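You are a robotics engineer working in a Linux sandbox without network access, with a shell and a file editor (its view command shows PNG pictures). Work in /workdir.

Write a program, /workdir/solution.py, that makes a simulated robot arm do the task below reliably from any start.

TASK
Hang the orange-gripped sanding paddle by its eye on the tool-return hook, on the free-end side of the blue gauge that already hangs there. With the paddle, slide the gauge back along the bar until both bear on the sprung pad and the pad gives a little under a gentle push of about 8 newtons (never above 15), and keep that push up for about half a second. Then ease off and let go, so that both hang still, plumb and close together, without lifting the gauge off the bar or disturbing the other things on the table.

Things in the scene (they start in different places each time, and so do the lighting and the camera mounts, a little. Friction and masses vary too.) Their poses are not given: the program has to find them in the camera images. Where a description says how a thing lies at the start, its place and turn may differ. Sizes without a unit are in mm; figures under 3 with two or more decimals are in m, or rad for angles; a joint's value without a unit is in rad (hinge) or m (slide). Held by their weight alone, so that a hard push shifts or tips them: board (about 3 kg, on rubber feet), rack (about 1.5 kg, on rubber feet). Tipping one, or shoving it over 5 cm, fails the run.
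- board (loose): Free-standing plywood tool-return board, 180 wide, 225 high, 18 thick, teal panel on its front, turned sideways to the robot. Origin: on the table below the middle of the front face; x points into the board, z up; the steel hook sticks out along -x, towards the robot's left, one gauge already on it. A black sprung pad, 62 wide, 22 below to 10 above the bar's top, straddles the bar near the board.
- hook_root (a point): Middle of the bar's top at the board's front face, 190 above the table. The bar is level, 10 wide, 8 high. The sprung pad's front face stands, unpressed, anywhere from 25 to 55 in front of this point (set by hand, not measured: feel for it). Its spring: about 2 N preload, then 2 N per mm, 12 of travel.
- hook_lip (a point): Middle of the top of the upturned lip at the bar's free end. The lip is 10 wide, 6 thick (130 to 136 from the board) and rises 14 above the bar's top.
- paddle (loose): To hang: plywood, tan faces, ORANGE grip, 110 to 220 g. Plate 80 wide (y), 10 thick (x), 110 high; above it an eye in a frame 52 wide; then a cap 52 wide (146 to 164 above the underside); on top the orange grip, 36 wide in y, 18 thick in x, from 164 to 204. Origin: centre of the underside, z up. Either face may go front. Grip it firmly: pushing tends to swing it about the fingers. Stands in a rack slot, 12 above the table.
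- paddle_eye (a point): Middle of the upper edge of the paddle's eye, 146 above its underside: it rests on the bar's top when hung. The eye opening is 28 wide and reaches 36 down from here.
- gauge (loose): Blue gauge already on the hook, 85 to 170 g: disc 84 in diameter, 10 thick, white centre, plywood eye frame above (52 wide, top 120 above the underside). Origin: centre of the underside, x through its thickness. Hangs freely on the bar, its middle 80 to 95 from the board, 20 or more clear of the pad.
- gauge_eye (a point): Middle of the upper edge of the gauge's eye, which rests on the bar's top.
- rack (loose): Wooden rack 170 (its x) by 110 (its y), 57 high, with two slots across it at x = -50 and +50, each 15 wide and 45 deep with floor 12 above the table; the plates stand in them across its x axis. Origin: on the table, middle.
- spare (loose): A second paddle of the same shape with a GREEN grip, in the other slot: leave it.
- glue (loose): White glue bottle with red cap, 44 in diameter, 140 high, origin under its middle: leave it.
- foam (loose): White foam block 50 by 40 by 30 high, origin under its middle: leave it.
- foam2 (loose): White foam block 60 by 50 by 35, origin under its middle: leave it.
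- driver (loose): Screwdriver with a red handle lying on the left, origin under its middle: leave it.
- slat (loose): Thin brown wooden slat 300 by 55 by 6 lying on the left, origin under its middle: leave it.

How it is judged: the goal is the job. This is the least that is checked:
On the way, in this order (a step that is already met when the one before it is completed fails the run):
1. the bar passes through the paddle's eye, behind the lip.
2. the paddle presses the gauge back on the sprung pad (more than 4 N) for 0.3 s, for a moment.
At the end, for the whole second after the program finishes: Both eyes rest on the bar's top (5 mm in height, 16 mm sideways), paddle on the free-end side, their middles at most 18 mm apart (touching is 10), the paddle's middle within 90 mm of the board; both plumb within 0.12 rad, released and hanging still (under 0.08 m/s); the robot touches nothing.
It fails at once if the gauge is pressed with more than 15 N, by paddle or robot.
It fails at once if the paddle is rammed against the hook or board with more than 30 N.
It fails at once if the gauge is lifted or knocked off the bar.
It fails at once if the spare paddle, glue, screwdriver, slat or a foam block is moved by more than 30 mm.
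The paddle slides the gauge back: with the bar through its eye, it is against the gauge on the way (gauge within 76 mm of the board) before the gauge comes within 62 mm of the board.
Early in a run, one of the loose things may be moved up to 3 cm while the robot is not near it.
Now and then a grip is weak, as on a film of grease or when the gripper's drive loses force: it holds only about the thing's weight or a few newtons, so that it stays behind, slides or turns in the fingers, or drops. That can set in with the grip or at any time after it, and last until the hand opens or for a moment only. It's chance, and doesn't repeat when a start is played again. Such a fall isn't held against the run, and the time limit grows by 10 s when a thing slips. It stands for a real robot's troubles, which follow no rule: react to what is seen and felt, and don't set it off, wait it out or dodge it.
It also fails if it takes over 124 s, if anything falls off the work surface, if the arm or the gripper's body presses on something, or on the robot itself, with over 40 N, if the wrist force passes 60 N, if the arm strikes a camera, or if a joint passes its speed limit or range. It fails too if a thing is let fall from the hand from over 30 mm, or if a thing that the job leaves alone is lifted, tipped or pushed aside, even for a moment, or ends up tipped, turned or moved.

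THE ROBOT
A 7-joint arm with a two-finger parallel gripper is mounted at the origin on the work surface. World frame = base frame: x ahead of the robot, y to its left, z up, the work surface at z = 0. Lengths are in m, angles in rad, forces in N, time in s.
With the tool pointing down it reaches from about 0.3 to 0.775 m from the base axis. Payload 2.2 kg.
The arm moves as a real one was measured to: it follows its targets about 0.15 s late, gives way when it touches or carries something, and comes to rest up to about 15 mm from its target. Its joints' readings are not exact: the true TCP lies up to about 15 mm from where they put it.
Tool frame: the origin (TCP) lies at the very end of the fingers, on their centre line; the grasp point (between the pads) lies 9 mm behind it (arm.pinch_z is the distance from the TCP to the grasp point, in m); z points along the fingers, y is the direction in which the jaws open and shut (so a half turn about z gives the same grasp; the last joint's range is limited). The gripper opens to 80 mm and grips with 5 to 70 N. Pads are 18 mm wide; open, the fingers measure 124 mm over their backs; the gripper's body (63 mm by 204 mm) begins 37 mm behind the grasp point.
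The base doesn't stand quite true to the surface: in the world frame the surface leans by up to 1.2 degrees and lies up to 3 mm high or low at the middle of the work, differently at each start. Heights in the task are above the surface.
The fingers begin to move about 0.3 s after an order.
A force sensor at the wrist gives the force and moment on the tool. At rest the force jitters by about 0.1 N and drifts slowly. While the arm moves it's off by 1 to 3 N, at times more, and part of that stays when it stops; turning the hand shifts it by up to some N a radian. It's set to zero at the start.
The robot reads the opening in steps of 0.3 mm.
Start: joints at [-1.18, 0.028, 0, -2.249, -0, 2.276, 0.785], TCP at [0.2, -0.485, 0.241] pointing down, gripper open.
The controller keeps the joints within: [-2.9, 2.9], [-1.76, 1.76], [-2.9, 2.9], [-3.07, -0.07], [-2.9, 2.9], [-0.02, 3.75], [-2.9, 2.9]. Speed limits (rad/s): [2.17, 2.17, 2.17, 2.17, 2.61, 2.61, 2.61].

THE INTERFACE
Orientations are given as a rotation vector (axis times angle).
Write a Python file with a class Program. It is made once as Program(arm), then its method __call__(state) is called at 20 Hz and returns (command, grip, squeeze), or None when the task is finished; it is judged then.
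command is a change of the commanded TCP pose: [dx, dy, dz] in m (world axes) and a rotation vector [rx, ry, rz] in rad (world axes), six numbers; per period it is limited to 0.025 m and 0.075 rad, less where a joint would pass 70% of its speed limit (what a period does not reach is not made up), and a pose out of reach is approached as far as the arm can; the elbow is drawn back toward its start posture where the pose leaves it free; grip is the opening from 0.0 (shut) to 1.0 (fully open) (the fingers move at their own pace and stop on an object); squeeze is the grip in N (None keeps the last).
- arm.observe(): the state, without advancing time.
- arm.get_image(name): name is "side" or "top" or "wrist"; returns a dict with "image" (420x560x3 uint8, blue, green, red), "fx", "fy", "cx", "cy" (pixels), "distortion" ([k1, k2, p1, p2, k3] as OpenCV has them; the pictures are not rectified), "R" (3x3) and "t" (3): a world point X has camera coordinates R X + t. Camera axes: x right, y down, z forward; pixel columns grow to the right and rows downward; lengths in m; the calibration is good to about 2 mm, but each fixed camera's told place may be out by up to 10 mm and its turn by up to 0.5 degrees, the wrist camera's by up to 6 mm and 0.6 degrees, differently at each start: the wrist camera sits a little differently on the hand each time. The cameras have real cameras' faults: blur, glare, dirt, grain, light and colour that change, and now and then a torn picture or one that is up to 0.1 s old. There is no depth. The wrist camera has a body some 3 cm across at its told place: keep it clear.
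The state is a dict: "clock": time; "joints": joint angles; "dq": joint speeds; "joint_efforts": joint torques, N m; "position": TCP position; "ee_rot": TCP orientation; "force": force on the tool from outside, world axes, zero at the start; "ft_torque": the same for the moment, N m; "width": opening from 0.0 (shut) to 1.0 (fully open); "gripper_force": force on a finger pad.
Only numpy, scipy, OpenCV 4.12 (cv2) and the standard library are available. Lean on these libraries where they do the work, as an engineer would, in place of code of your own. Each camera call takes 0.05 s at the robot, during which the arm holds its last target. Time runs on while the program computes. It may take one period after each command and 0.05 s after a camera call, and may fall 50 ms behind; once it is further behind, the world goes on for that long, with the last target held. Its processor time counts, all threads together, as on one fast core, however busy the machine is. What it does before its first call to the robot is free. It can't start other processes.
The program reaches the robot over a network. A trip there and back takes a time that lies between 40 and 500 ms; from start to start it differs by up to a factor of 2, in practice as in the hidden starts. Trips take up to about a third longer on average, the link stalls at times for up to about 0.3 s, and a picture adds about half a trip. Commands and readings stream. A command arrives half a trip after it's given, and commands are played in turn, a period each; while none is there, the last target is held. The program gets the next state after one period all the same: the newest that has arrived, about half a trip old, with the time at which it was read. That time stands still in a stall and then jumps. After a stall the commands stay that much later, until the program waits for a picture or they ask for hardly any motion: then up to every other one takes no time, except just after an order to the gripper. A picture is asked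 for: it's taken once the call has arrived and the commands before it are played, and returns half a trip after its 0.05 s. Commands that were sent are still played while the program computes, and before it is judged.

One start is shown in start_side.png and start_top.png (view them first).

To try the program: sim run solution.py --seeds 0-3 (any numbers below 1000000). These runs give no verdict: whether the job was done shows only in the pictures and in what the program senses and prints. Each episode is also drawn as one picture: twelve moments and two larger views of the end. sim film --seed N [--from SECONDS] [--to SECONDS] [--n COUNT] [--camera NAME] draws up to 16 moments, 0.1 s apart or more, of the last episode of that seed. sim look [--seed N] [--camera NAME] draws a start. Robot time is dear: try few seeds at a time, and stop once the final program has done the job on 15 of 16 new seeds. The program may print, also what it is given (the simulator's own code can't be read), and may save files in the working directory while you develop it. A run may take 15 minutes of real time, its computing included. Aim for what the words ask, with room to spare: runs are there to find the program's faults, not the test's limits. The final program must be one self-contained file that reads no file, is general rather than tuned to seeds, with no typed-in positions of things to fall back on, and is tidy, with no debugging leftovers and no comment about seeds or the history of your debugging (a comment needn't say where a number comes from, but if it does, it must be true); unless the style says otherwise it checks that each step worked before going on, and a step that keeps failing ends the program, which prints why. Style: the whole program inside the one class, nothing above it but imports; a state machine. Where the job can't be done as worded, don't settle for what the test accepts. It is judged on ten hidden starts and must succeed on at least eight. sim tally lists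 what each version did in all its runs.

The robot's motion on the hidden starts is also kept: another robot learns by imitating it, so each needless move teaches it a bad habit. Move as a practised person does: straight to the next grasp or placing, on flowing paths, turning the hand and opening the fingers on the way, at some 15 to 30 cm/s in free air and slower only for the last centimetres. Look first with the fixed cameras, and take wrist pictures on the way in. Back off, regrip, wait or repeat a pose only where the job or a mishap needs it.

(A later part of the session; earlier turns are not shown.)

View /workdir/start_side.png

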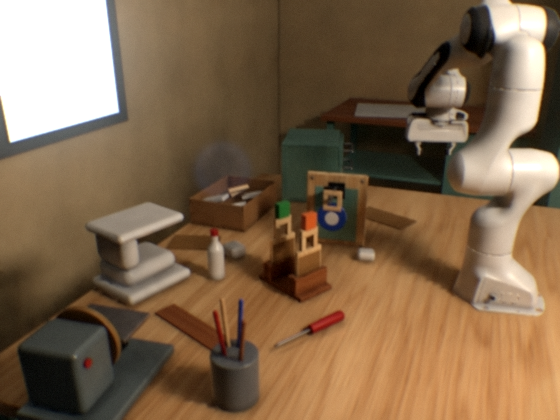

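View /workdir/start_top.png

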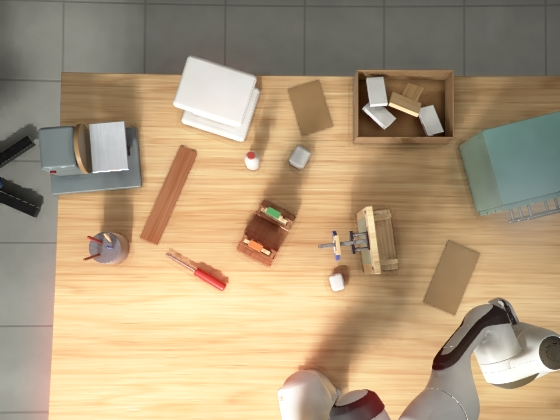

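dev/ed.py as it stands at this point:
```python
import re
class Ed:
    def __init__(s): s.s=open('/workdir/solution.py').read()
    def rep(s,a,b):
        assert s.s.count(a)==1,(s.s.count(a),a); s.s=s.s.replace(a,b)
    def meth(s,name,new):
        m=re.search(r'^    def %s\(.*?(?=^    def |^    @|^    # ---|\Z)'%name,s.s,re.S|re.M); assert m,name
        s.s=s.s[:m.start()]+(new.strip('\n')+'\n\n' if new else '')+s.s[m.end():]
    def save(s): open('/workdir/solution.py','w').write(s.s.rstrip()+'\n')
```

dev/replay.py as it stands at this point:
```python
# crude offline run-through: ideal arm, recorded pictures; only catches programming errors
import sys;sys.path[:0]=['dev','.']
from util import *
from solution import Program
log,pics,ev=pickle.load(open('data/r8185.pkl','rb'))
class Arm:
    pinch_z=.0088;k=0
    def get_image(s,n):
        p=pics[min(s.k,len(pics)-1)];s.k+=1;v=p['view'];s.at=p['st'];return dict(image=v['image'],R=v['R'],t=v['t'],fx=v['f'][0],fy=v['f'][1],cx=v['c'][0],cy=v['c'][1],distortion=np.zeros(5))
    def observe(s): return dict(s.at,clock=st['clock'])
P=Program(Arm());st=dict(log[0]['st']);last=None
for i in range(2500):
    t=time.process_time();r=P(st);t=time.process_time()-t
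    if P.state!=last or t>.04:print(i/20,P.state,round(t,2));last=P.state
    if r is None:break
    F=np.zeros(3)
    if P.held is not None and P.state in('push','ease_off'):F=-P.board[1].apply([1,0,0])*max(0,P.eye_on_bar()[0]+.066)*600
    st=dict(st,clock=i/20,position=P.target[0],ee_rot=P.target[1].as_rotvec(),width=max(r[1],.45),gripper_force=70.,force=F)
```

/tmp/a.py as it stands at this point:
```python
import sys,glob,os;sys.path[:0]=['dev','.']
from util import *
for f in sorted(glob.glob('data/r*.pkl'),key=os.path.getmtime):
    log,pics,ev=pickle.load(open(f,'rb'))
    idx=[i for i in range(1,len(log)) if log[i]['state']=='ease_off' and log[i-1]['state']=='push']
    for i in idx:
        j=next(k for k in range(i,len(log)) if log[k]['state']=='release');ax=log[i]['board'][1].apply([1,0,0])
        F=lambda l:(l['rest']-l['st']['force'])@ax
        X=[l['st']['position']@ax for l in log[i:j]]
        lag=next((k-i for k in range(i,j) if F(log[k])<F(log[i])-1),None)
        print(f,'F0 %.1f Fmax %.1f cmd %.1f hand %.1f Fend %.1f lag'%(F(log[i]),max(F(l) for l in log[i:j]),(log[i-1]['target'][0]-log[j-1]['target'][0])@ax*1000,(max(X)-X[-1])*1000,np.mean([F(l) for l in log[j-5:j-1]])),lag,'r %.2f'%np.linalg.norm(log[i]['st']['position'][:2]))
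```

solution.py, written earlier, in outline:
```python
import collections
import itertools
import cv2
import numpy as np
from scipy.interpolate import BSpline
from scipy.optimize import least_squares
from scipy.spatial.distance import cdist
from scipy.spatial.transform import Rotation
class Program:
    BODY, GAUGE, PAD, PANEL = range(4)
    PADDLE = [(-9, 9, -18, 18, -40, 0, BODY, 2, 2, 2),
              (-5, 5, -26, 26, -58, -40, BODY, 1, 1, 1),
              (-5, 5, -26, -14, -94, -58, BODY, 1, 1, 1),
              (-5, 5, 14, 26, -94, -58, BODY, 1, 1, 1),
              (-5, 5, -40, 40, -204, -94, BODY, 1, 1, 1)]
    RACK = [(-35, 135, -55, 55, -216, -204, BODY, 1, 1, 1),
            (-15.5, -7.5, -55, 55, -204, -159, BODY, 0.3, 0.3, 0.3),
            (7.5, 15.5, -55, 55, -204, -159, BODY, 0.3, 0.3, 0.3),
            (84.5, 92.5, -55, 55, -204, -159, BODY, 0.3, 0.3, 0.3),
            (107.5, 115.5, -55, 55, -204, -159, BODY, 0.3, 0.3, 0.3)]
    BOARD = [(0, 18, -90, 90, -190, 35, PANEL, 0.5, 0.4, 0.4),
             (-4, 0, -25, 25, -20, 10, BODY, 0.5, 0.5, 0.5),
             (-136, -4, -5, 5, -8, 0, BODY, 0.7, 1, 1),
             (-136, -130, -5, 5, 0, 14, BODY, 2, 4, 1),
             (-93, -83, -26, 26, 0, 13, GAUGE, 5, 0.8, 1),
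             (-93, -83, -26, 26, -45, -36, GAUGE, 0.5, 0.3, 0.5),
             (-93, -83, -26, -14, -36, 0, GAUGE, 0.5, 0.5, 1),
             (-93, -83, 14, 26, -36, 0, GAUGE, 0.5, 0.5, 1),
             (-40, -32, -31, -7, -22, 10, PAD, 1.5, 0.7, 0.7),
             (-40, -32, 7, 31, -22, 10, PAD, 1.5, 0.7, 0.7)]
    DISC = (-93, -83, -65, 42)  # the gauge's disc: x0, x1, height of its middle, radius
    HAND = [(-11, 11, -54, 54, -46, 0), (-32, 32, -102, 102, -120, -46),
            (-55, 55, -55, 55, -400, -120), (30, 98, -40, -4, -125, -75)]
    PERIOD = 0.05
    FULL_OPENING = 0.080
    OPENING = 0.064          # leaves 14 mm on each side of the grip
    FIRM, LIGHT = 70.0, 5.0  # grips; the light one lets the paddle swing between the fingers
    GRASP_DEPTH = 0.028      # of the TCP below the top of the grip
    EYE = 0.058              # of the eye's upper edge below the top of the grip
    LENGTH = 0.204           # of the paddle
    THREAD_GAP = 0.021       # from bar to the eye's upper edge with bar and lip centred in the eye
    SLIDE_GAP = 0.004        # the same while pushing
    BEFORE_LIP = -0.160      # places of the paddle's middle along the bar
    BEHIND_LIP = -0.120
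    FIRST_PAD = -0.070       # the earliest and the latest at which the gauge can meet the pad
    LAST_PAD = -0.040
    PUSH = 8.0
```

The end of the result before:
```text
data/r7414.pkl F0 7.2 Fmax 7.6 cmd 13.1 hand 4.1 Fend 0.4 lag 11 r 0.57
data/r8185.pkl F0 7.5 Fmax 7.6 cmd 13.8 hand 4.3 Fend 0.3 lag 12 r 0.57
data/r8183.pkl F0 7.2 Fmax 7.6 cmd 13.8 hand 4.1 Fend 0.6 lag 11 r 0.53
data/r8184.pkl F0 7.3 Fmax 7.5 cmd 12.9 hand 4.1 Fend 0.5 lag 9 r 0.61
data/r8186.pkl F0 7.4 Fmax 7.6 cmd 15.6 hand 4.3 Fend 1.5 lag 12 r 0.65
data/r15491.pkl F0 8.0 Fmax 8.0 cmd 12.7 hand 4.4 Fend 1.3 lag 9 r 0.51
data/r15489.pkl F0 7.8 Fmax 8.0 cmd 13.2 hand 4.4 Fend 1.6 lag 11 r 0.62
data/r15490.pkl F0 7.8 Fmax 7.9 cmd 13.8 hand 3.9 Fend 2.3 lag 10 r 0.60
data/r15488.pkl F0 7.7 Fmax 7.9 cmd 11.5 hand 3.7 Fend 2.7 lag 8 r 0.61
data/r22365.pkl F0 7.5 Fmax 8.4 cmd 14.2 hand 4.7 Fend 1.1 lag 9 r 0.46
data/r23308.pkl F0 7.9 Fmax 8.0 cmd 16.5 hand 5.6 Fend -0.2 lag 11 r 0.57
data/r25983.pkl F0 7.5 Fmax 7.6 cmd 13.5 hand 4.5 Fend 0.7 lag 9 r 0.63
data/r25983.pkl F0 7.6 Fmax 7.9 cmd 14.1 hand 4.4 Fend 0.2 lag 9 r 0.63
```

```bash
cd /workdir && cat > /tmp/e.py <<'E'
import sys;sys.path.insert(0,'dev')
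from ed import Ed
e=Ed()
e.meth('ease_off','''
    def ease_off(self):
        """Back off by what the push has bent arm and pad: that unloads them and opens no gap."""
        self.trimming = False
        retreat = (max(self.push_force(), 0.0) + 0.3) / self.STIFFNESS
        periods = int(np.ceil(retreat / (0.03 * self.PERIOD)))
        for _ in range(periods):
            self.nudge([-retreat / periods, 0, 0])
            yield
        for _ in range(2 * self.LAG):
            if self.push_force() < 4.0:
                return "set_down"
            yield
        return self.again("ease_off", "the push did not ease")
''')
e.save()
E
python3 /tmp/e.py; OMP_NUM_THREADS=1 python3 dev/replay.py | tail -7 && sim run solution.py --seeds 104-107
```

```text
33.6 s: pushed with 7.5 N.
33.65 ease_off 0.0
34.15 set_down 0.0
35.65 release 0.0
36.5 inspect 0.0
Giving up: paddle and gauge are not home yet, 4 times.
36.75 None 0.1
seed 104: stopped at 12.53 s: the force at the wrist passed 60 N (12.53 s, 0.97 s of it while the program computed)
  peaks (forces smoothed over 0.04 s; joint_speed as a share of its limit): {'wrist_N': 60.11, 'joint_speed': 0.49}
seed 105: ran (23.11 s, 0.97 s of it while the program computed)
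  peaks (forces smoothed over 0.04 s; joint_speed as a share of its limit): {'wrist_N': 7.71, 'joint_speed': 0.31}
  printed:
    18.0 s: pushed with 7.6 N.
    21.6 s: done; the paddle hangs 56 mm from the board, 0.02 rad off plumb.
seed 106: ran (23.7 s, 1.07 s of it while the program computed)
  peaks (forces smoothed over 0.04 s; joint_speed as a share of its limit): {'wrist_N': 7.98, 'joint_speed': 0.39}
  printed:
    18.2 s: pushed with 7.8 N.
    22.2 s: done; the paddle hangs 47 mm from the board, 0.03 rad off plumb.
seed 107: ran (23.69 s, 1.07 s of it while the program computed)
  peaks (forces smoothed over 0.04 s; joint_speed as a share of its limit): {'wrist_N': 7.86, 'joint_speed': 0.35}
  printed:
    18.6 s: pushed with 7.6 N.
    22.2 s: done; the paddle hangs 39 mm from the board, 0.05 rad off plumb.
seed 104 drawn, picture: /workdir/pics/film_34_104.png
seed 105 drawn, picture: /workdir/pics/film_34_105.png
seed 106 drawn, picture: /workdir/pics/film_34_106.png
seed 107 drawn, picture: /workdir/pics/film_34_107.png
4 run
```

```bash
cd /workdir && sim film --seed 104 --from 8 --to 12.5 --n 16 --camera wrist; sim film --seed 104 --from 8 --to 12.5 --n 12 --camera side
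```

View /workdir/pics/film_34_104.png

```text
picture: /workdir/pics/part_3_104.png
picture: /workdir/pics/part_4_104.png
```

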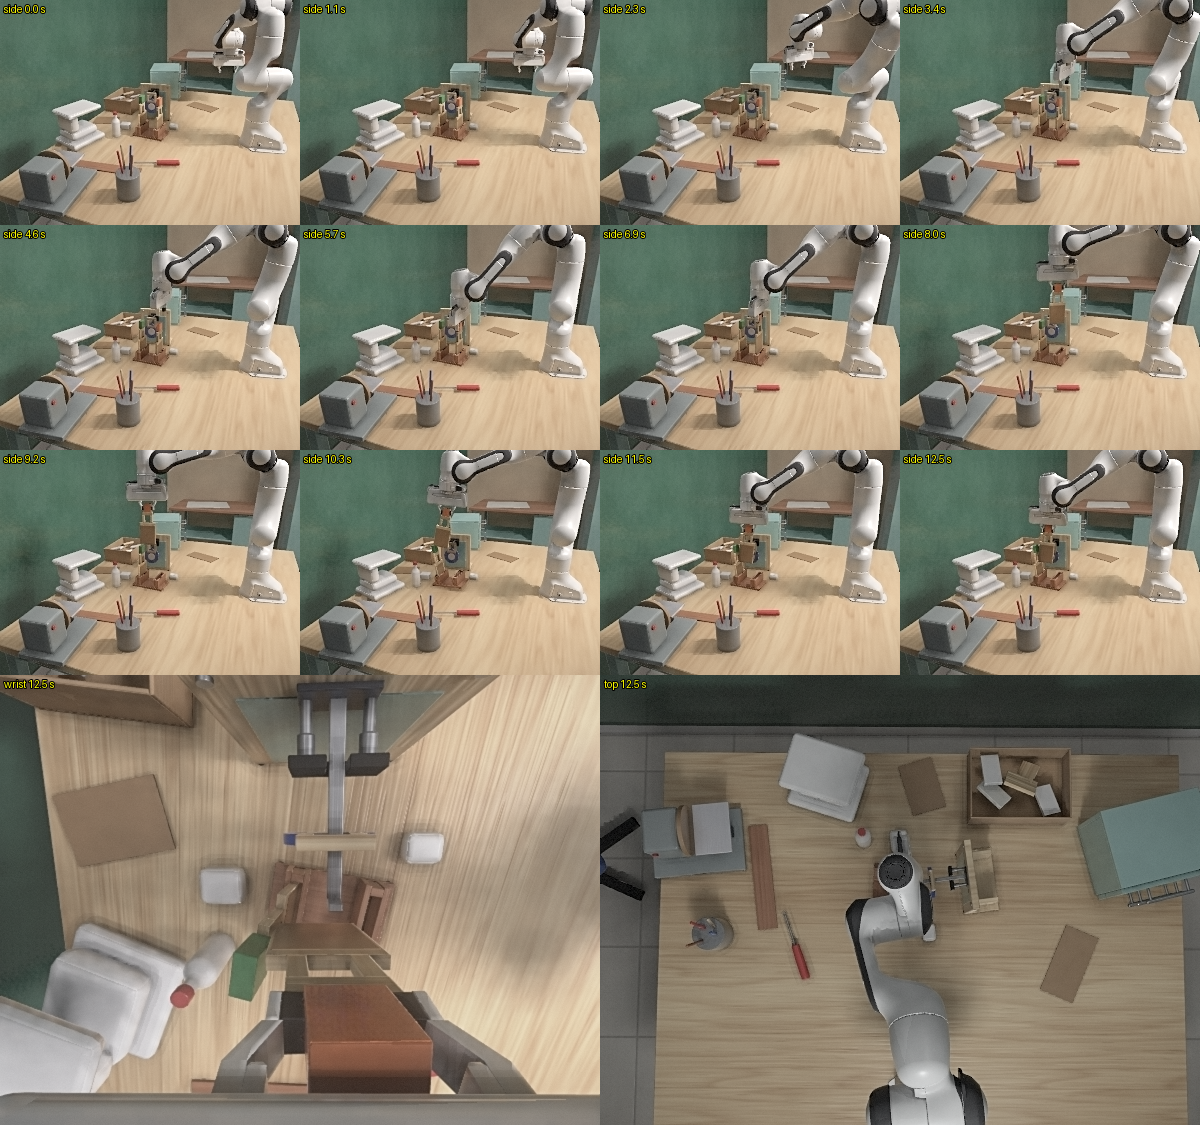

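View /workdir/pics/part_3_104.png

```bash
cd /workdir && sim look --seed 104 --camera top; sim look --seed 104 --camera side; ls pics | grep -v film | head -60; ls data | grep -v '^r' | head -50; ls dev
```

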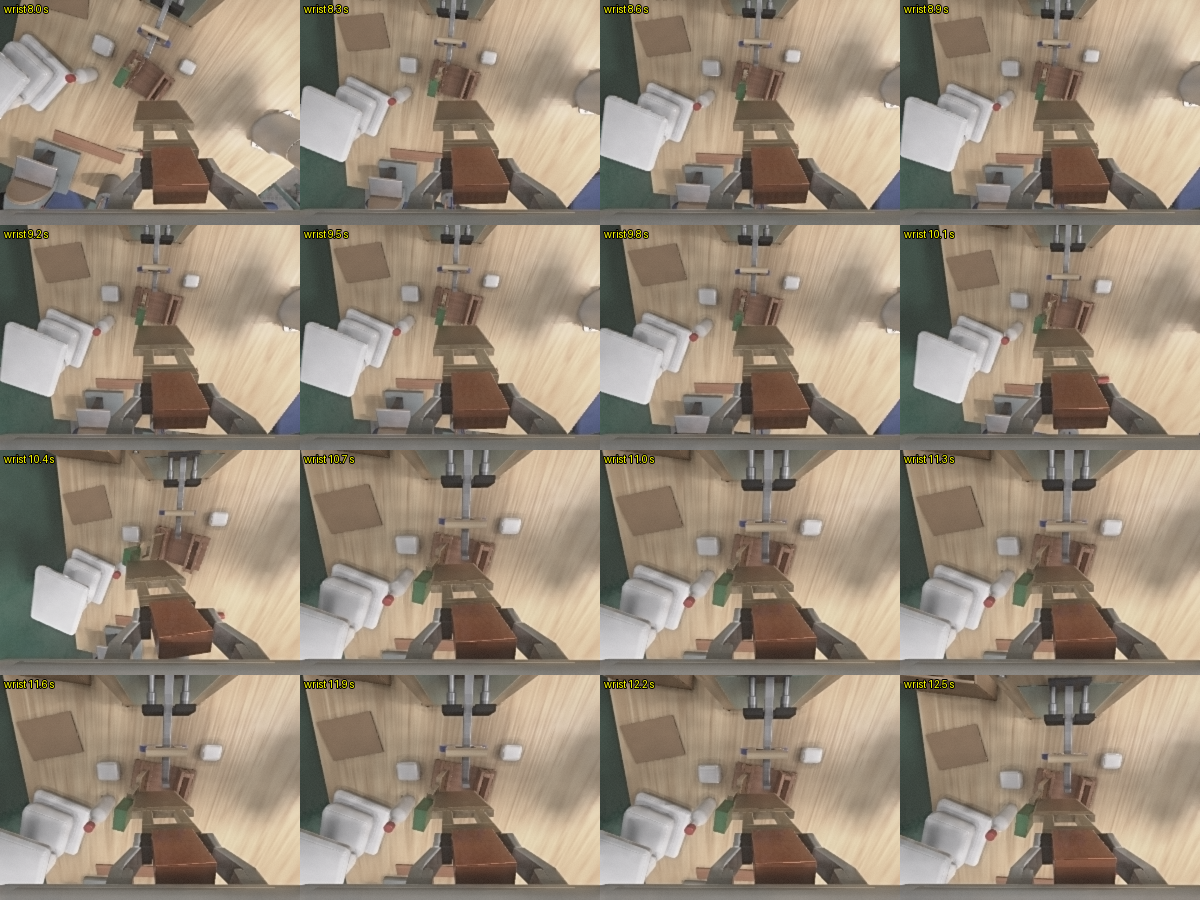

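```text
picture: /workdir/pics/look_58.png
picture: /workdir/pics/look_59.png
look_58.png
look_59.png
part_0_15.png
part_1_17.png
part_2_103.png
part_3_104.png
part_4_104.png
S.png
T.png
T0.png
T1.png
e3353.pkl
e3353.png
e4645.pkl
e4645.png
ends.png
g0_870.pkl
g1_869.pkl
je3353.png
je4645.png
o1.png
o2.png
o3.png
o_r8183.png
o_r8185.png
o_r8186.png
out
top
wr
z1.png
z2.png
zoom.png
coarse.py
control.py
dbg.py
ed.py
ends.py
explore.py
fr.py
fr2.py
grab.py
kin.py
mk.sh
replay.py
show.py
sum.py
t1.py
t2.py
t3.py
t4.py
t5.py
t6.py
t7.py
t8.py
t9.py
tail.py
util.py
v1.py
v2.py
v3.py
vision.py
zoom.py
```

```bash
cd /workdir && python3 -c "
import cv2,numpy as np
a=cv2.imread('pics/look_58.png');b=cv2.imread('pics/look_59.png');print(a.shape,b.shape)
h,w=a.shape[:2];f=w/560
A=cv2.resize(a[int(110*f):int(280*f),int(210*f):int(400*f)],(855,765),interpolation=cv2.INTER_CUBIC);B=cv2.resize(b[int(130*f):int(300*f),int(190*f):int(380*f)],(855,765),interpolation=cv2.INTER_CUBIC)
cv2.imwrite('data/z1.png',np.hstack([A,B]))"; ls data/top | head -80; cat dev/t9.py | head -40; cat dev/util.py
```

View /workdir/data/z1.png

```text
(420, 560, 3) (420, 560, 3)
s10.png
s11.png
s12.png
s13.png
s14.png
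s15.png
s16.png
s17.png
s18.png
s19.png
s2.png
s20.png
s21.png
s22.png
s23.png
s24.png
s25.png
s26.png
s27.png
s28.png
s29.png
s3.png
s30.png
s31.png
s4.png
s5.png
s6.png
s7.png
s8.png
s9.png
import sys;sys.path[:0]=['dev','.']
from util import *
from solution import Program
P=Program(None)
for r in ('r18909','r18911','r21413'):
    for p in pickle.load(open(f'data/{r}.pkl','rb'))[1]:
        if p['state']=='hunt':
            v=dict(p['view'],maps={});v['image']=v['image'].astype(np.float32);f,po=P.find_fallen(v);print(r,round(f,2),po[0],po[1].apply([0,0,1]))
import glob
for r in sorted(glob.glob('data/r*.pkl')):
    for p in pickle.load(open(r,'rb'))[1]:
        if p['state'] in('sight_paddle','inspect') and p['fits']:
            v=p['view'];po=p['fits'][0][1][1];u,w=P.pixels(v,po[0]+po[1].apply([0,0,-.01])).astype(int);print(v['image'][w-3:w+4,u-3:u+4].mean((0,1)).round(),end='')
import numpy as np,cv2,pickle,time
from scipy.spatial.transform import Rotation as Rot
np.set_printoptions(precision=4,suppress=True,linewidth=190)
def draw(P,view,items,f=3,crop=None,half=(110,110),gam=.7):
    im=cv2.resize((255*(view['image']/255.)**gam).astype(np.uint8),None,fx=f,fy=f,interpolation=cv2.INTER_CUBIC);U=[]
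    for it in items:
        model,pose=it[:2];pts=it[2] if len(it)>2 else model['p']
        s=P.edge_weights(view,model,pose)>.1;uv=P.pixels(view,pose[1].apply(pts[s])+pose[0]);U.append(uv)
        for u in uv:
            if np.abs(u).max()<2000: cv2.circle(im,tuple((((u+.5)*f-.5)*8).round().astype(int)),8,(0,255,255) if len(U)%2 else (255,0,255),-1,cv2.LINE_AA,3)
    if crop is None:
        c=np.clip(np.median(np.vstack(U),0),half,np.array([560,420])-half).astype(int);crop=(c[0]-half[0],c[1]-half[1],2*half[0],2*half[1])
    x,y,w,h=crop;return im[y*f:(y+h)*f,x*f:(x+w)*f]
def sheet(name,T,n):
    T=T+[T[0]*0]*(-len(T)%n);cv2.imwrite(name,np.vstack([np.hstack(T[i:i+n]) for i in range(0,len(T),n)]))
Z=lambda a:Rot.from_rotvec([0,0,a])
```

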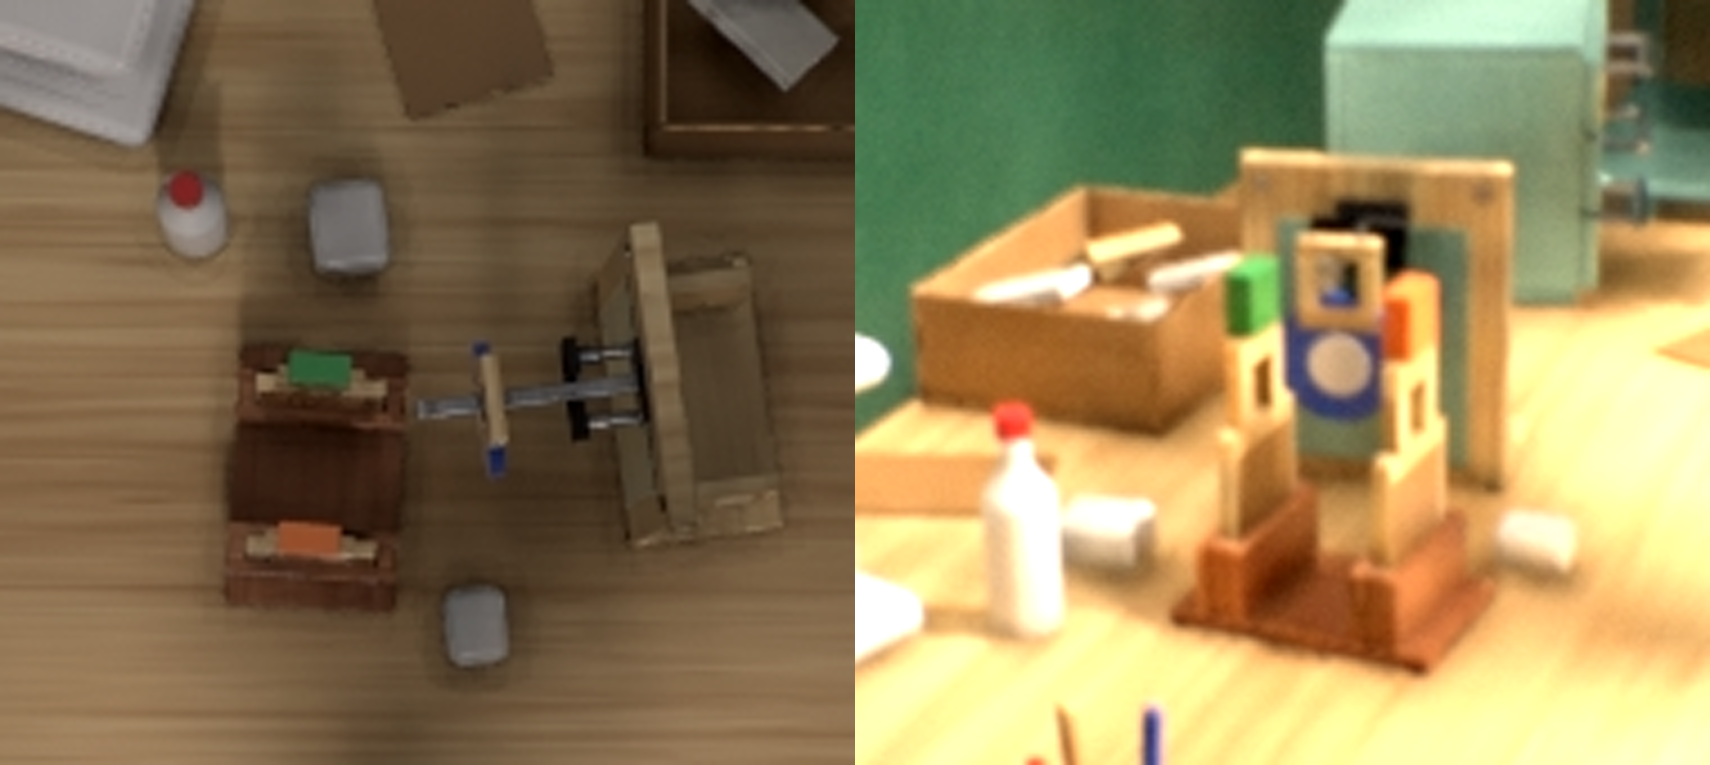

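```bash
cd /workdir && cp pics/look_58.png data/top/s104.png; for s in $(seq 200 259); do f=$(sim look --seed $s --camera top | awk '{print $2}'); mv $f data/top/s$s.png; done; cat > dev/lay.py <<'E'
import sys,glob;sys.path[:0]=['dev','.']
from util import *
from solution import Program
P=Program(None)
v0=pickle.load(open('data/r25983.pkl','rb'))[1][0]['view'];out={}
for f in sorted(glob.glob('data/top/s*.png'),key=lambda s:int(s[10:-4])):
    v=dict(v0,maps={},image=cv2.imread(f).astype(np.float32))
    a,sp=P.survey_rack(v);b,bo=P.survey_board(v);r=P.relative(bo,sp);mid=sp[0]+sp[1].apply([.05,0,0])
    out[int(f[10:-4])]=(sp,bo)
    print(f[10:-4],'%.2f %.2f'%(a,b),'rack',mid[:2].round(3),'%.2f'%((sp[1].as_rotvec()[2]+1.57)%np.pi-1.57),'board',bo[0][:2].round(3),'%.2f'%bo[1].as_rotvec()[2],'spare',(r[0][:2]*1000).round(),'mid',(P.relative(bo,(mid,sp[1]))[0][:2]*1000).round())
pickle.dump(out,open('data/lay.pkl','wb'))
A=np.array([[*(s[0]+s[1].apply([.05,0,0]))[:2],*b[0][:2],b[1].as_rotvec()[2]] for s,b in out.values()]);print(A.min(0),A.max(0))
E
OMP_NUM_THREADS=1 python3 dev/lay.py
```

```text
2 0.50 0.43 rack [0.477 0.136] -0.42 board [ 0.593 -0.238] -1.50 spare [-405. -134.] mid [-381.  -90.]
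3 0.49 0.46 rack [0.617 0.155] -0.28 board [ 0.61  -0.191] -1.22 spare [-293.  165.] mid [-323.  125.]
4 0.57 0.50 rack [0.487 0.321] 0.00 board [ 0.599 -0.31 ] -1.50 spare [-641. -117.] mid [-638.  -68.]
5 0.52 0.51 rack [0.457 0.339] 0.07 board [ 0.594 -0.073] -1.36 spare [-439.  -98.] mid [-432.  -48.]
6 0.46 0.43 rack [0.553 0.178] -0.35 board [ 0.607 -0.146] -1.43 spare [-351.  -53.] mid [-328.   -9.]
7 0.51 0.49 rack [0.576 0.26 ] 0.14 board [ 0.588 -0.148] -1.29 spare [-388.  151.] mid [-395.  101.]
8 0.56 0.48 rack [0.525 0.148] -0.42 board [ 0.554 -0.138] -1.15 spare [-310.   56.] mid [-273.   89.]
9 0.43 0.36 rack [0.548 0.16 ] -0.56 board [ 0.617 -0.325] -1.15 spare [-512.  106.] mid [-470.  134.]
10 0.57 0.47 rack [0.562 0.291] -0.07 board [ 0.626 -0.175] -1.50 spare [-476.  -81.] mid [-469.  -31.]
11 0.45 0.44 rack [0.606 0.071] -0.35 board [ 0.554 -0.289] -1.50 spare [-336.  122.] mid [-356.   77.]
12 0.54 0.53 rack [0.571 0.267] 0.00 board [ 0.53  -0.139] -1.43 spare [-403.   48.] mid [-396.   97.]
13 0.47 0.41 rack [0.538 0.136] -0.35 board [ 0.606 -0.299] -1.36 spare [-466.  -18.] mid [-439.   24.]
14 0.46 0.45 rack [0.612 0.292] 0.21 board [ 0.616 -0.25 ] -1.15 spare [-508.  168.] mid [-497.  217.]
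15 0.45 0.46 rack [0.643 0.207] 0.00 board [ 0.638 -0.112] -1.50 spare [-322.  -22.] mid [-318.   27.]
16 0.42 0.40 rack [0.512 0.068] -0.28 board [ 0.534 -0.189] -1.29 spare [-226.   92.] mid [-253.   49.]
17 0.58 0.51 rack [0.479 0.205] -0.28 board [ 0.575 -0.253] -1.36 spare [-491.  -42.] mid [-468.    2.]
18 0.46 0.43 rack [0.595 0.144] 0.00 board [ 0.614 -0.193] -1.50 spare [-341.  -45.] mid [-338.    5.]
19 0.55 0.55 rack [0.456 0.166] -0.14 board [ 0.473 -0.103] -1.50 spare [-259.   51.] mid [-270.    2.]
20 0.54 0.45 rack [0.498 0.133] -0.42 board [ 0.52  -0.185] -1.22 spare [-341.   52.] mid [-306.   88.]
21 0.53 0.54 rack [0.568 0.084] 0.07 board [ 0.623 -0.23 ] -1.43 spare [-323.  -60.] mid [-319.  -10.]
22 0.44 0.49 rack [0.54  0.148] -0.14 board [ 0.563 -0.173] -1.15 spare [-276.  152.] mid [-303.  110.]
23 0.54 0.54 rack [0.523 0.115] -0.49 board [ 0.563 -0.223] -1.50 spare [-366.  -58.] mid [-340.  -16.]
24 0.63 0.49 rack [0.508 0.18 ] 0.00 board [ 0.483 -0.169] -1.29 spare [-342.   72.] mid [-328.  120.]
25 0.45 0.42 rack [0.456 0.25 ] -0.14 board [ 0.495 -0.21 ] -1.29 spare [-433.  136.] mid [-453.   90.]
26 0.52 0.51 rack [0.571 0.142] 0.14 board [ 0.601 -0.244] -1.15 spare [-379.   81.] mid [-365.  129.]
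27 0.54 0.51 rack [0.493 0.087] 0.00 board [ 0.622 -0.134] -1.36 spare [-253. -129.] mid [-243.  -80.]
28 0.52 0.56 rack [0.59  0.296] 0.28 board [ 0.614 -0.205] -1.50 spare [-491.  -38.] mid [-502.   11.]
29 0.55 0.31 rack [0.427 0.269] 0.35 board [0.476 0.474] -1.01 spare [ 137. -199.] mid [ 147. -150.]
30 0.49 0.53 rack [0.469 0.302] 0.49 board [ 0.472 -0.216] -1.22 spare [-481.  125.] mid [-488.  175.]
31 0.48 0.41 rack [0.493 0.335] 0.21 board [ 0.567 -0.202] -1.29 spare [-532.  126.] mid [-536.   77.]
104 0.56 0.50 rack [0.555 0.09 ] -0.07 board [ 0.599 -0.107] -1.43 spare [-191.   33.] mid [-201.  -16.]
200 0.64 0.51 rack [0.531 0.278] -0.35 board [ 0.59  -0.095] -1.43 spare [-354.   38.] mid [-377.   -6.]
201 0.54 0.50 rack [0.503 0.25 ] -0.28 board [ 0.545 -0.198] -1.22 spare [-465.   73.] mid [-435.  114.]
202 0.49 0.39 rack [0.582 0.141] -0.07 board [ 0.577 -0.281] -1.15 spare [-361.  221.] mid [-384.  177.]
203 0.53 0.50 rack [0.501 0.084] -0.07 board [ 0.557 -0.257] -1.36 spare [-332.   64.] mid [-345.   16.]
204 0.37 0.47 rack [0.524 0.226] -0.28 board [ 0.576 -0.283] -1.43 spare [-532.  -26.] mid [-512.   20.]
205 0.59 0.29 rack [0.535 0.21 ] -0.07 board [ 0.242 -0.608] -2.06 spare [-839. -171.] mid [-860. -125.]
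206 0.50 0.46 rack [0.559 0.299] 0.35 board [ 0.606 -0.168] -1.29 spare [-458.   34.] mid [-462.   83.]
207 0.47 0.49 rack [0.645 0.294] 0.00 board [ 0.5   -0.188] -1.22 spare [-386.  348.] mid [-403.  301.]
208 0.53 0.47 rack [0.492 0.28 ] -0.14 board [ 0.609 -0.115] -1.29 spare [-391.   42.] mid [-411.   -3.]
209 0.54 0.49 rack [0.535 0.169] -0.49 board [ 0.593 -0.139] -1.50 spare [-338.  -79.] mid [-311.  -36.]
210 0.54 0.49 rack [0.551 0.182] 0.28 board [ 0.598 -0.281] -1.22 spare [-455.   64.] mid [-451.  114.]
211 0.49 0.38 rack [0.527 0.115] -0.28 board [ 0.55  -0.209] -1.22 spare [-342.   49.] mid [-313.   89.]
212 0.52 0.49 rack [0.546 0.252] -0.07 board [ 0.516 -0.233] -1.15 spare [-408.  269.] mid [-432.  225.]
213 0.51 0.51 rack [0.572 0.32 ] -0.28 board [ 0.602 -0.128] -1.36 spare [-421.  108.] mid [-444.   63.]
214 0.48 0.45 rack [0.574 0.29 ] 0.21 board [ 0.54  -0.341] -1.08 spare [-527.  374.] mid [-541.  326.]
215 0.56 0.47 rack [0.509 0.128] -0.56 board [ 0.578 -0.147] -1.08 spare [-232.   93.] mid [-275.   68.]
216 0.55 0.50 rack [0.459 0.235] 0.21 board [ 0.605 -0.3  ] -1.22 spare [-560.   -4.] mid [-553.   46.]
217 0.56 0.53 rack [0.429 0.243] -0.07 board [ 0.539 -0.154] -1.36 spare [-397.   24.] mid [-411.  -24.]
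218 0.51 0.45 rack [0.566 0.212] -0.28 board [ 0.64  -0.209] -1.22 spare [-392.  115.] mid [-421.   74.]
219 0.49 0.54 rack [0.564 0.142] -0.14 board [ 0.604 -0.202] -1.01 spare [-280.  187.] mid [-313.  148.]
220 0.51 0.47 rack [0.56  0.229] 0.28 board [ 0.633 -0.284] -1.08 spare [-477.  225.] mid [-488.  176.]
221 0.52 0.31 rack [0.534 0.273] 0.00 board [0.497 0.514] -0.87 spare [240. -88.] mid [ 208. -126.]
222 0.55 0.44 rack [0.486 0.243] 0.07 board [ 0.503 -0.241] -1.08 spare [-414.  258.] mid [-435.  212.]
223 0.45 0.43 rack [0.52  0.066] 0.00 board [ 0.612 -0.262] -1.36 spare [-350.  -71.] mid [-340.  -22.]
224 0.58 0.50 rack [0.435 0.134] -0.21 board [ 0.53  -0.244] -1.50 spare [-398. -116.] mid [-384.  -68.]
225 0.56 0.56 rack [0.502 0.124] -0.49 board [ 0.605 -0.293] -1.43 spare [-456.  -84.] mid [-426.  -43.]
226 0.47 0.50 rack [0.567 0.292] 0.35 board [ 0.602 -0.151] -1.08 spare [-401.  227.] mid [-407.  177.]
227 0.61 0.55 rack [0.507 0.168] 0.00 board [ 0.538 -0.093] -1.29 spare [-246.   90.] mid [-260.   42.]
228 0.46 0.49 rack [0.502 0.255] 0.07 board [ 0.589 -0.152] -1.43 spare [-419.  -80.] mid [-415.  -30.]
229 0.54 0.52 rack [0.477 0.18 ] -0.07 board [ 0.579 -0.076] -1.29 spare [-257.   19.] mid [-274.  -27.]
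230 0.53 0.52 rack [0.534 0.136] -0.14 board [ 0.538 -0.287] -1.01 spare [-328.  259.] mid [-360.  221.]
231 0.48 0.52 rack [0.511 0.185] -0.14 board [ 0.598 -0.225] -1.29 spare [-439.  -17.] mid [-419.   29.]
232 0.44 0.43 rack [0.531 0.191] -0.21 board [ 0.584 -0.214] -1.36 spare [-427.  -13.] mid [-407.   33.]
233 0.63 0.54 rack [0.463 0.228] 0.00 board [ 0.508 -0.071] -1.43 spare [-309.  -53.] mid [-302.   -3.]
234 0.59 0.56 rack [0.554 0.185] -0.28 board [ 0.608 -0.143] -1.43 spare [-311.   38.] mid [-332.   -8.]
235 0.52 0.46 rack [0.471 0.327] 0.07 board [ 0.455 -0.091] -1.43 spare [-408.  124.] mid [-411.   74.]
236 0.47 0.54 rack [0.548 0.098] -0.28 board [ 0.572 -0.235] -1.15 spare [-282.  152.] mid [-314.  113.]
237 0.43 0.51 rack [0.602 0.26 ] -0.28 board [ 0.606 -0.285] -1.15 spare [-467.  256.] mid [-500.  217.]
238 0.51 0.46 rack [0.547 0.245] 0.35 board [ 0.572 -0.274] -1.29 spare [-502.   69.] mid [-506.  119.]
239 0.51 0.51 rack [0.618 0.211] -0.42 board [ 0.62  -0.217] -1.29 spare [-444.   77.] mid [-412.  115.]
240 0.49 0.53 rack [0.55  0.251] 0.21 board [ 0.596 -0.267] -1.29 spare [-507.  149.] mid [-511.   99.]
241 0.41 0.39 rack [0.526 0.213] 0.00 board [ 0.548 -0.171] -1.29 spare [-389.   37.] mid [-375.   85.]
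242 0.53 0.51 rack [0.627 0.273] 0.00 board [ 0.545 -0.125] -1.43 spare [-375.  187.] mid [-382.  137.]
243 0.47 0.47 rack [0.638 0.286] 0.28 board [ 0.6 -0.2] -1.08 spare [-401.  310.] mid [-412.  261.]
244 0.42 0.45 rack [0.562 0.142] -0.21 board [ 0.555 -0.101] -1.15 spare [-190.  146.] mid [-219.  105.]
245 0.41 0.49 rack [0.546 0.14 ] -0.21 board [ 0.571 -0.284] -1.43 spare [-440.  -13.] mid [-423.   34.]
246 0.44 0.40 rack [0.525 0.297] 0.07 board [ 0.55  -0.262] -1.15 spare [-503.  252.] mid [-520.  205.]
247 0.42 0.42 rack [0.495 0.259] 0.35 board [ 0.581 -0.298] -1.22 spare [-553.  159.] mid [-553.  109.]
248 0.55 0.47 rack [0.507 0.071] -0.49 board [ 0.527 -0.151] -1.15 spare [-173.  103.] mid [-212.   72.]
249 0.49 0.54 rack [0.51  0.116] -0.35 board [ 0.602 -0.226] -1.50 spare [-328.  -22.] mid [-348.  -68.]
250 0.61 0.54 rack [0.54  0.193] -0.42 board [ 0.522 -0.217] -1.43 spare [-430.   32.] mid [-404.   75.]
251 0.49 0.50 rack [0.477 0.164] -0.21 board [ 0.508 -0.184] -1.36 spare [-367.   -4.] mid [-347.   42.]
252 0.51 0.49 rack [0.455 0.292] 0.56 board [ 0.555 -0.194] -1.22 spare [-501.  121.] mid [-491.   72.]
253 0.53 0.46 rack [0.534 0.165] 0.07 board [ 0.508 -0.159] -1.29 spare [-294.  163.] mid [-304.  114.]
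254 0.53 0.51 rack [0.503 0.188] 0.28 board [ 0.56  -0.161] -1.43 spare [-346.  -57.] mid [-353.   -7.]
255 0.49 0.56 rack [0.559 0.18 ] -0.07 board [ 0.576 -0.305] -1.22 spare [-482.  104.] mid [-462.  150.]
256 0.59 0.50 rack [0.607 0.339] -0.07 board [ 0.625 -0.24 ] -1.22 spare [-571.  135.] mid [-550.  181.]
257 0.60 0.54 rack [0.519 0.23 ] 0.14 board [ 0.588 -0.176] -1.08 spare [-373.  177.] mid [-390.  130.]
258 0.46 0.48 rack [0.54  0.102] -0.07 board [ 0.518 -0.139] -1.50 spare [-233.   89.] mid [-240.   39.]
259 0.54 0.54 rack [0.516 0.222] 0.00 board [ 0.594 -0.163] -1.15 spare [-363.  131.] mid [-383.   85.]
[ 0.427   0.066   0.242  -0.6085 -2.0595] [ 0.645   0.3395  0.6401  0.5137 -0.8727]
```

```bash
cd /workdir && cat > /tmp/a.py <<'E'
import sys,glob;sys.path[:0]=['dev','.']
from util import *
from solution import Program
P=Program(None)
v0=pickle.load(open('data/r25983.pkl','rb'))[1][0]['view'];L=pickle.load(open('data/lay.pkl','rb'))
g=pickle.load(open('data/g0_870.pkl','rb'));print(type(g), list(g.keys()) if isinstance(g,dict) else len(g))
G=[]
for s,(sp,bo) in L.items():
    v=dict(v0,maps={},image=cv2.imread(f'data/top/s{s}.png').astype(np.float32))
    if s in(29,205,221):print(s,P.colour_spots(v,.14,0,4));continue
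    im=cv2.GaussianBlur(v['image'],(0,0),1.2);b,gr,r=cv2.split(im);e=(r-gr-np.abs(gr-b)*1.5)/(r+30);m=np.zeros_like(e);m[120:200,205:300]=1
    _,mx,_,(u,w)=cv2.minMaxLoc(e*m);eye=-v['R'].T@v['t'];ray=v['R'].T@np.r_[(np.array([u,w])-v['c'])/v['f'],1];p=eye+ray*(.14-eye[2])/ray[2]
    G.append([s,mx,*p[:2],*(P.relative(bo,(p,bo[1]))[0][:2]*1000)])
G=np.array(G);print(np.percentile(G,[0,5,50,95,100],axis=0));d=np.hypot(G[:,4]+165,np.maximum(np.abs(G[:,5])-40,0));print(np.c_[G,d][np.argsort(d)[:8]])
cv2.imwrite('data/z1.png',np.hstack([cv2.imread(f'data/top/s{s}.png') for s in (29,205,221)]))
E
python3 /tmp/a.py; grep -ln "data/top" dev/*.py
```

View /workdir/data/z1.png

```text
<class 'dict'> ['st', 'top', 'side', 'wrist']
29 [array([0.44 , 0.537, 0.14 ]), array([ 0.494, -0.279,  0.14 ]), array([ 0.2 , -0.6 ,  0.14]), array([ 0.2 , -0.6 ,  0.14])]
205 [array([0.449, 0.543, 0.14 ]), array([ 0.257, -0.51 ,  0.14 ]), array([ 0.635, -0.192,  0.14 ]), array([ 0.395, -0.6  ,  0.14 ])]
221 [array([0.446, 0.57 , 0.14 ]), array([ 0.5  , -0.099,  0.14 ]), array([ 0.212, -0.483,  0.14 ]), array([ 0.563, -0.165,  0.14 ])]
[[   2.        0.0813    0.5932    0.0691 -460.6535   87.8743]
 [   6.35      0.3555    0.6563    0.0996 -429.5051  118.3774]
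 [ 214.5       0.5085    0.7005    0.1536 -298.6215  214.0461]
 [ 254.65      0.5611    0.7355    0.2081 -193.4683  324.4729]
 [ 259.        0.596     0.762     0.2235 -172.4672  368.0307]]
[[ 229.        0.5401    0.6482    0.1353 -183.6768  124.4694   86.5095]
 [  15.        0.4904    0.762     0.0691 -172.4672  136.5387   96.827 ]
 [ 234.        0.5336    0.7119    0.1007 -226.4427  136.8465  114.6928]
 [ 200.        0.526     0.6659    0.1903 -271.5223  114.899   130.2186]
 [ 213.        0.4448    0.6765    0.1597 -265.728   132.4229  136.7045]
 [ 209.        0.5369    0.7236    0.1255 -255.2617  148.485   141.1247]
 [ 206.        0.5072    0.6814    0.118  -253.9367  151.2153  142.4029]
 [  27.        0.5274    0.6851    0.1678 -282.0437  124.424   144.3143]]
dev/coarse.py
dev/lay.py
dev/t4.py
```

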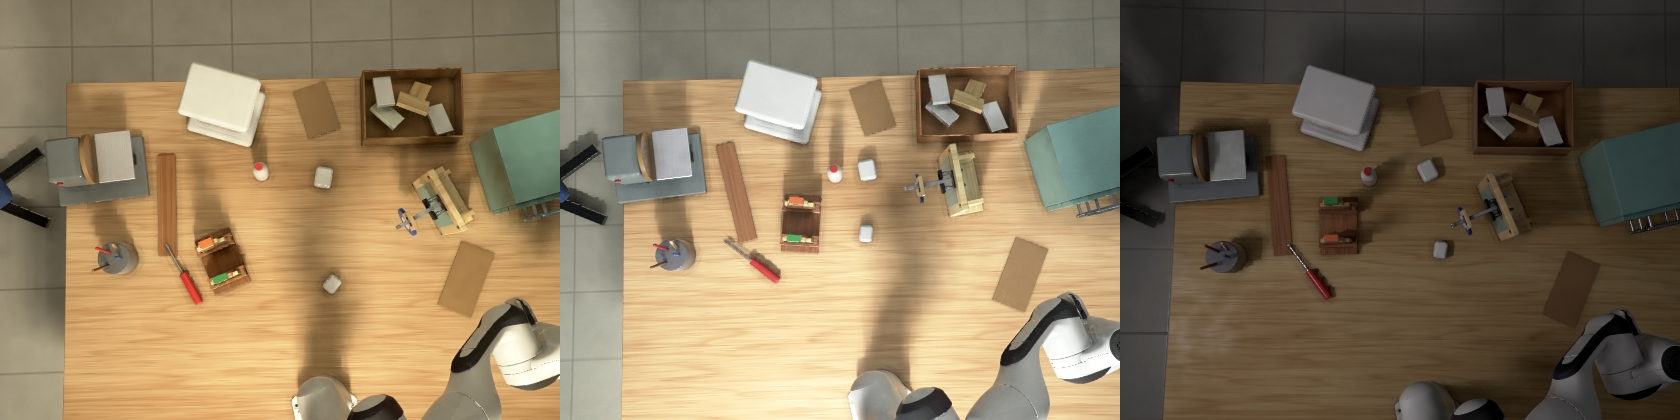

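```bash
cd /workdir && cat > /tmp/a.py <<'E'
import sys,glob;sys.path[:0]=['dev','.']
from util import *
from solution import Program
P=self=Program(None)
v0=pickle.load(open('data/r25983.pkl','rb'))[1][0]['view'];L=pickle.load(open('data/lay.pkl','rb'))
g=pickle.load(open('data/g0_870.pkl','rb'));print(g['top']['distortion'],g['top']['t'],v0['t'])
T=[]
for s in (29,205,221):
    view=dict(v0,maps={},image=cv2.imread(f'data/top/s{s}.png').astype(np.float32));maps=P.edge_maps(view,1.0)
    slides = [(self.GAUGE, (-0.005, 0, 0.005)), (self.PAD, np.linspace(-0.012, 0.012, 5))]
    for spot in P.colour_spots(view,.14,0,4):
      for W in (.016,.04):
        best=(0,None);t=time.process_time()
        for yaw in np.radians(np.arange(-130, -45, 4)):
            rot=Z(yaw);pose=(spot + rot.apply([0.088, 0, 0.05]), rot);shifts = rot.apply(self.grid(0.051, 0.003));shifts = shifts[np.abs(shifts @ rot.apply([1, 0, 0])) < W]
            sc,pose,_=self.search(view, maps, self.far_board_model, pose, shifts, [0], slides);best=max(best,(sc,pose),key=lambda b:b[0])
        print(s,spot,W,round(best[0],2),P.relative(best[1],(spot,rot))[0],round(time.process_time()-t,2))
    T.append(cv2.resize(view['image'][130:260,340:480].astype(np.uint8),None,fx=4,fy=4,interpolation=cv2.INTER_CUBIC))
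cv2.imwrite('data/z1.png',np.hstack(T))
E
OMP_NUM_THREADS=1 python3 /tmp/a.py
```

View /workdir/data/z1.png

```text
[0.0956 0.     0.     0.     0.    ] [0.0991 0.5212 1.814 ] [0.077  0.5475 1.8127]
29 [0.44  0.537 0.14 ] 0.016 0.31 [-0.073  0.003 -0.05 ] 0.05
29 [0.44  0.537 0.14 ] 0.04 0.31 [-0.07  0.   -0.05] 0.08
29 [ 0.494 -0.279  0.14 ] 0.016 0.48 [-0.094 -0.036 -0.05 ] 0.05
29 [ 0.494 -0.279  0.14 ] 0.04 0.48 [-0.094 -0.036 -0.05 ] 0.09
29 [ 0.2  -0.6   0.14] 0.016 0.22 [-0.076 -0.033 -0.05 ] 0.05
29 [ 0.2  -0.6   0.14] 0.04 0.23 [-0.052 -0.003 -0.05 ] 0.1
29 [ 0.2  -0.6   0.14] 0.016 0.22 [-0.076 -0.033 -0.05 ] 0.05
29 [ 0.2  -0.6   0.14] 0.04 0.23 [-0.052 -0.003 -0.05 ] 0.09
205 [0.449 0.543 0.14 ] 0.016 0.28 [-0.082  0.006 -0.05 ] 0.05
205 [0.449 0.543 0.14 ] 0.04 0.28 [-0.07   0.003 -0.05 ] 0.08
205 [ 0.257 -0.51   0.14 ] 0.016 0.29 [-0.094 -0.033 -0.05 ] 0.06
205 [ 0.257 -0.51   0.14 ] 0.04 0.29 [-0.094 -0.033 -0.05 ] 0.09
205 [ 0.635 -0.192  0.14 ] 0.016 0.29 [-0.079 -0.012 -0.05 ] 0.05
205 [ 0.635 -0.192  0.14 ] 0.04 0.29 [-0.079 -0.012 -0.05 ] 0.08
205 [ 0.395 -0.6    0.14 ] 0.016 0.13 [-0.103  0.003 -0.05 ] 0.06
205 [ 0.395 -0.6    0.14 ] 0.04 0.15 [-0.061  0.045 -0.05 ] 0.13
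221 [0.446 0.57  0.14 ] 0.016 0.31 [-0.076 -0.003 -0.05 ] 0.09
221 [0.446 0.57  0.14 ] 0.04 0.31 [-0.076 -0.003 -0.05 ] 0.1
221 [ 0.5   -0.099  0.14 ] 0.016 0.54 [-0.088 -0.033 -0.05 ] 0.05
221 [ 0.5   -0.099  0.14 ] 0.04 0.54 [-0.088 -0.033 -0.05 ] 0.12
221 [ 0.212 -0.483  0.14 ] 0.016 0.31 [-0.1   -0.036 -0.05 ] 0.09
221 [ 0.212 -0.483  0.14 ] 0.04 0.31 [-0.1   -0.036 -0.05 ] 0.11
221 [ 0.563 -0.165  0.14 ] 0.016 0.31 [-0.1   -0.006 -0.05 ] 0.06
221 [ 0.563 -0.165  0.14 ] 0.04 0.31 [-0.1   -0.006 -0.05 ] 0.13
```

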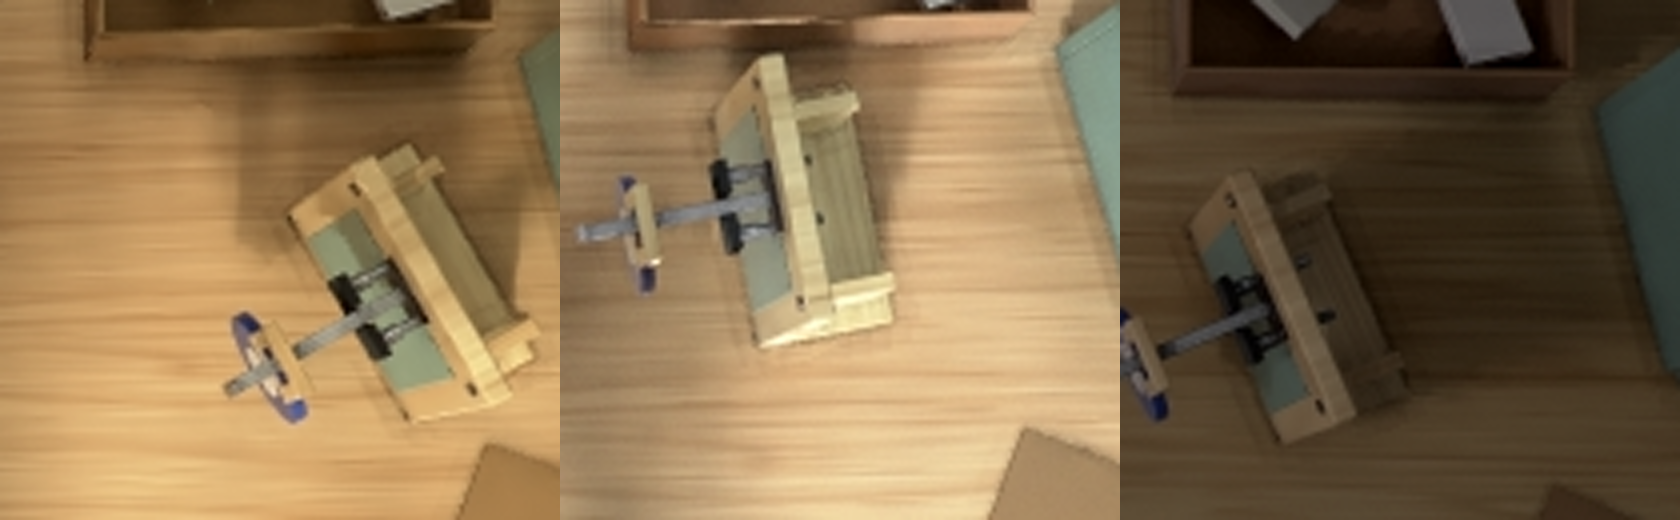

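```bash
cd /workdir && cat > /tmp/a.py <<'E'
import sys,glob,os;sys.path[:0]=['dev','.']
from util import *
from solution import Program
P=Program(None)
for f in sorted(glob.glob('data/r*.pkl'),key=os.path.getmtime):
    log,pics,ev=pickle.load(open(f,'rb'))
    if len(pics)<2:continue
    fx=lambda v:dict(v,maps={},image=v['image'].astype(np.float32))
    sp=P.survey_rack(fx(pics[0]['view']))[1];p=pics[1];po=p['fits'][0][1][1];v=fx(p['view'])
    side=np.sign(po[1].apply([1,0,0])@sp[1].apply([1,0,0]))
    g=P.compose(po,([-.1*side,0,0],Z(0)));old=po[0]-sp[1].apply([.1,0,0])
    t=time.process_time();fo,q=P.find_paddle(v,P.racked_model,g,.009)
    print(f,side,'%.2f'%fo,(P.relative(g,q)[0]*1000).round(1),'old',(P.relative((old,g[1]),q)[0]*1000).round(1),(g[1].inv()*q[1]).as_rotvec().round(3),round(time.process_time()-t,2))
E
OMP_NUM_THREADS=1 python3 /tmp/a.py
```

```text
data/r7414.pkl -1.0 0.71 [ 2.3 -1.  -5. ] old [ 2.4 -2.1 -1.4] [ 0.023 -0.047  0.036] 0.12
data/r8185.pkl -1.0 0.82 [ 3.9 -1.7 -6.8] old [ 3.9 -1.5 -4. ] [ 0.004 -0.1    0.001] 0.11
data/r8183.pkl 1.0 0.92 [-2.3 -0.1 -1.1] old [-2.3  1.9 -2.1] [ 0.002 -0.01  -0.001] 0.12
data/r8184.pkl 1.0 0.88 [-2.7 -0.5  0. ] old [-2.7  0.2 -0.8] [-0.006 -0.012  0.004] 0.13
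data/r8186.pkl 1.0 0.84 [-2.2 -0.1  0.8] old [-2.3  2.3 -1.7] [-0.007 -0.012  0.003] 0.13
data/r15491.pkl 1.0 0.79 [-3.6 -0.7 -1.1] old [-3.7  4.7 -4.3] [ 0.003 -0.013 -0.006] 0.13
data/r15489.pkl 1.0 0.89 [-1.5 -0.1  0.9] old [-1.7  4.7 -0.6] [-0.003 -0.006 -0.001] 0.13
data/r15490.pkl 1.0 0.80 [-3.4 -1.  -0.9] old [-3.4  0.9 -3.7] [ 0.001 -0.014 -0.002] 0.13
data/r15488.pkl 1.0 0.79 [-4.6 -2.1 -2.4] old [-4.7  2.3 -3.8] [ 0.006 -0.021 -0.004] 0.13
data/r18911.pkl -1.0 0.93 [1.4 0.5 0.1] old [ 1.5 -2.8  1.5] [ 0.016 -0.079  0.007] 0.12
data/r18909.pkl 1.0 0.86 [-2.3 -1.  -0.7] old [-2.3  1.9 -2.4] [-0.002 -0.014  0.   ] 0.13
data/r21413.pkl 1.0 0.87 [-1.4  0.3  0.4] old [-1.5  1.9 -2.6] [-0.002 -0.005 -0.004] 0.13
data/r22365.pkl -1.0 0.84 [2.5 1.  1.5] old [2.6 0.2 5.6] [-0.008  0.027 -0.002] 0.11
data/r23308.pkl 1.0 0.86 [-2.3 -0.3 -0.1] old [-2.4  2.2 -2.2] [-0.003 -0.012 -0.002] 0.13
data/r24961.pkl 1.0 0.88 [-1.4  0.3  0.4] old [-1.4  1.9 -2.6] [-0.003 -0.005 -0.003] 0.14
data/r25983.pkl 1.0 0.83 [-2.6 -0.2  0.4] old [-2.6  1.8  0.4] [ 0.    -0.008 -0.005] 0.14
```

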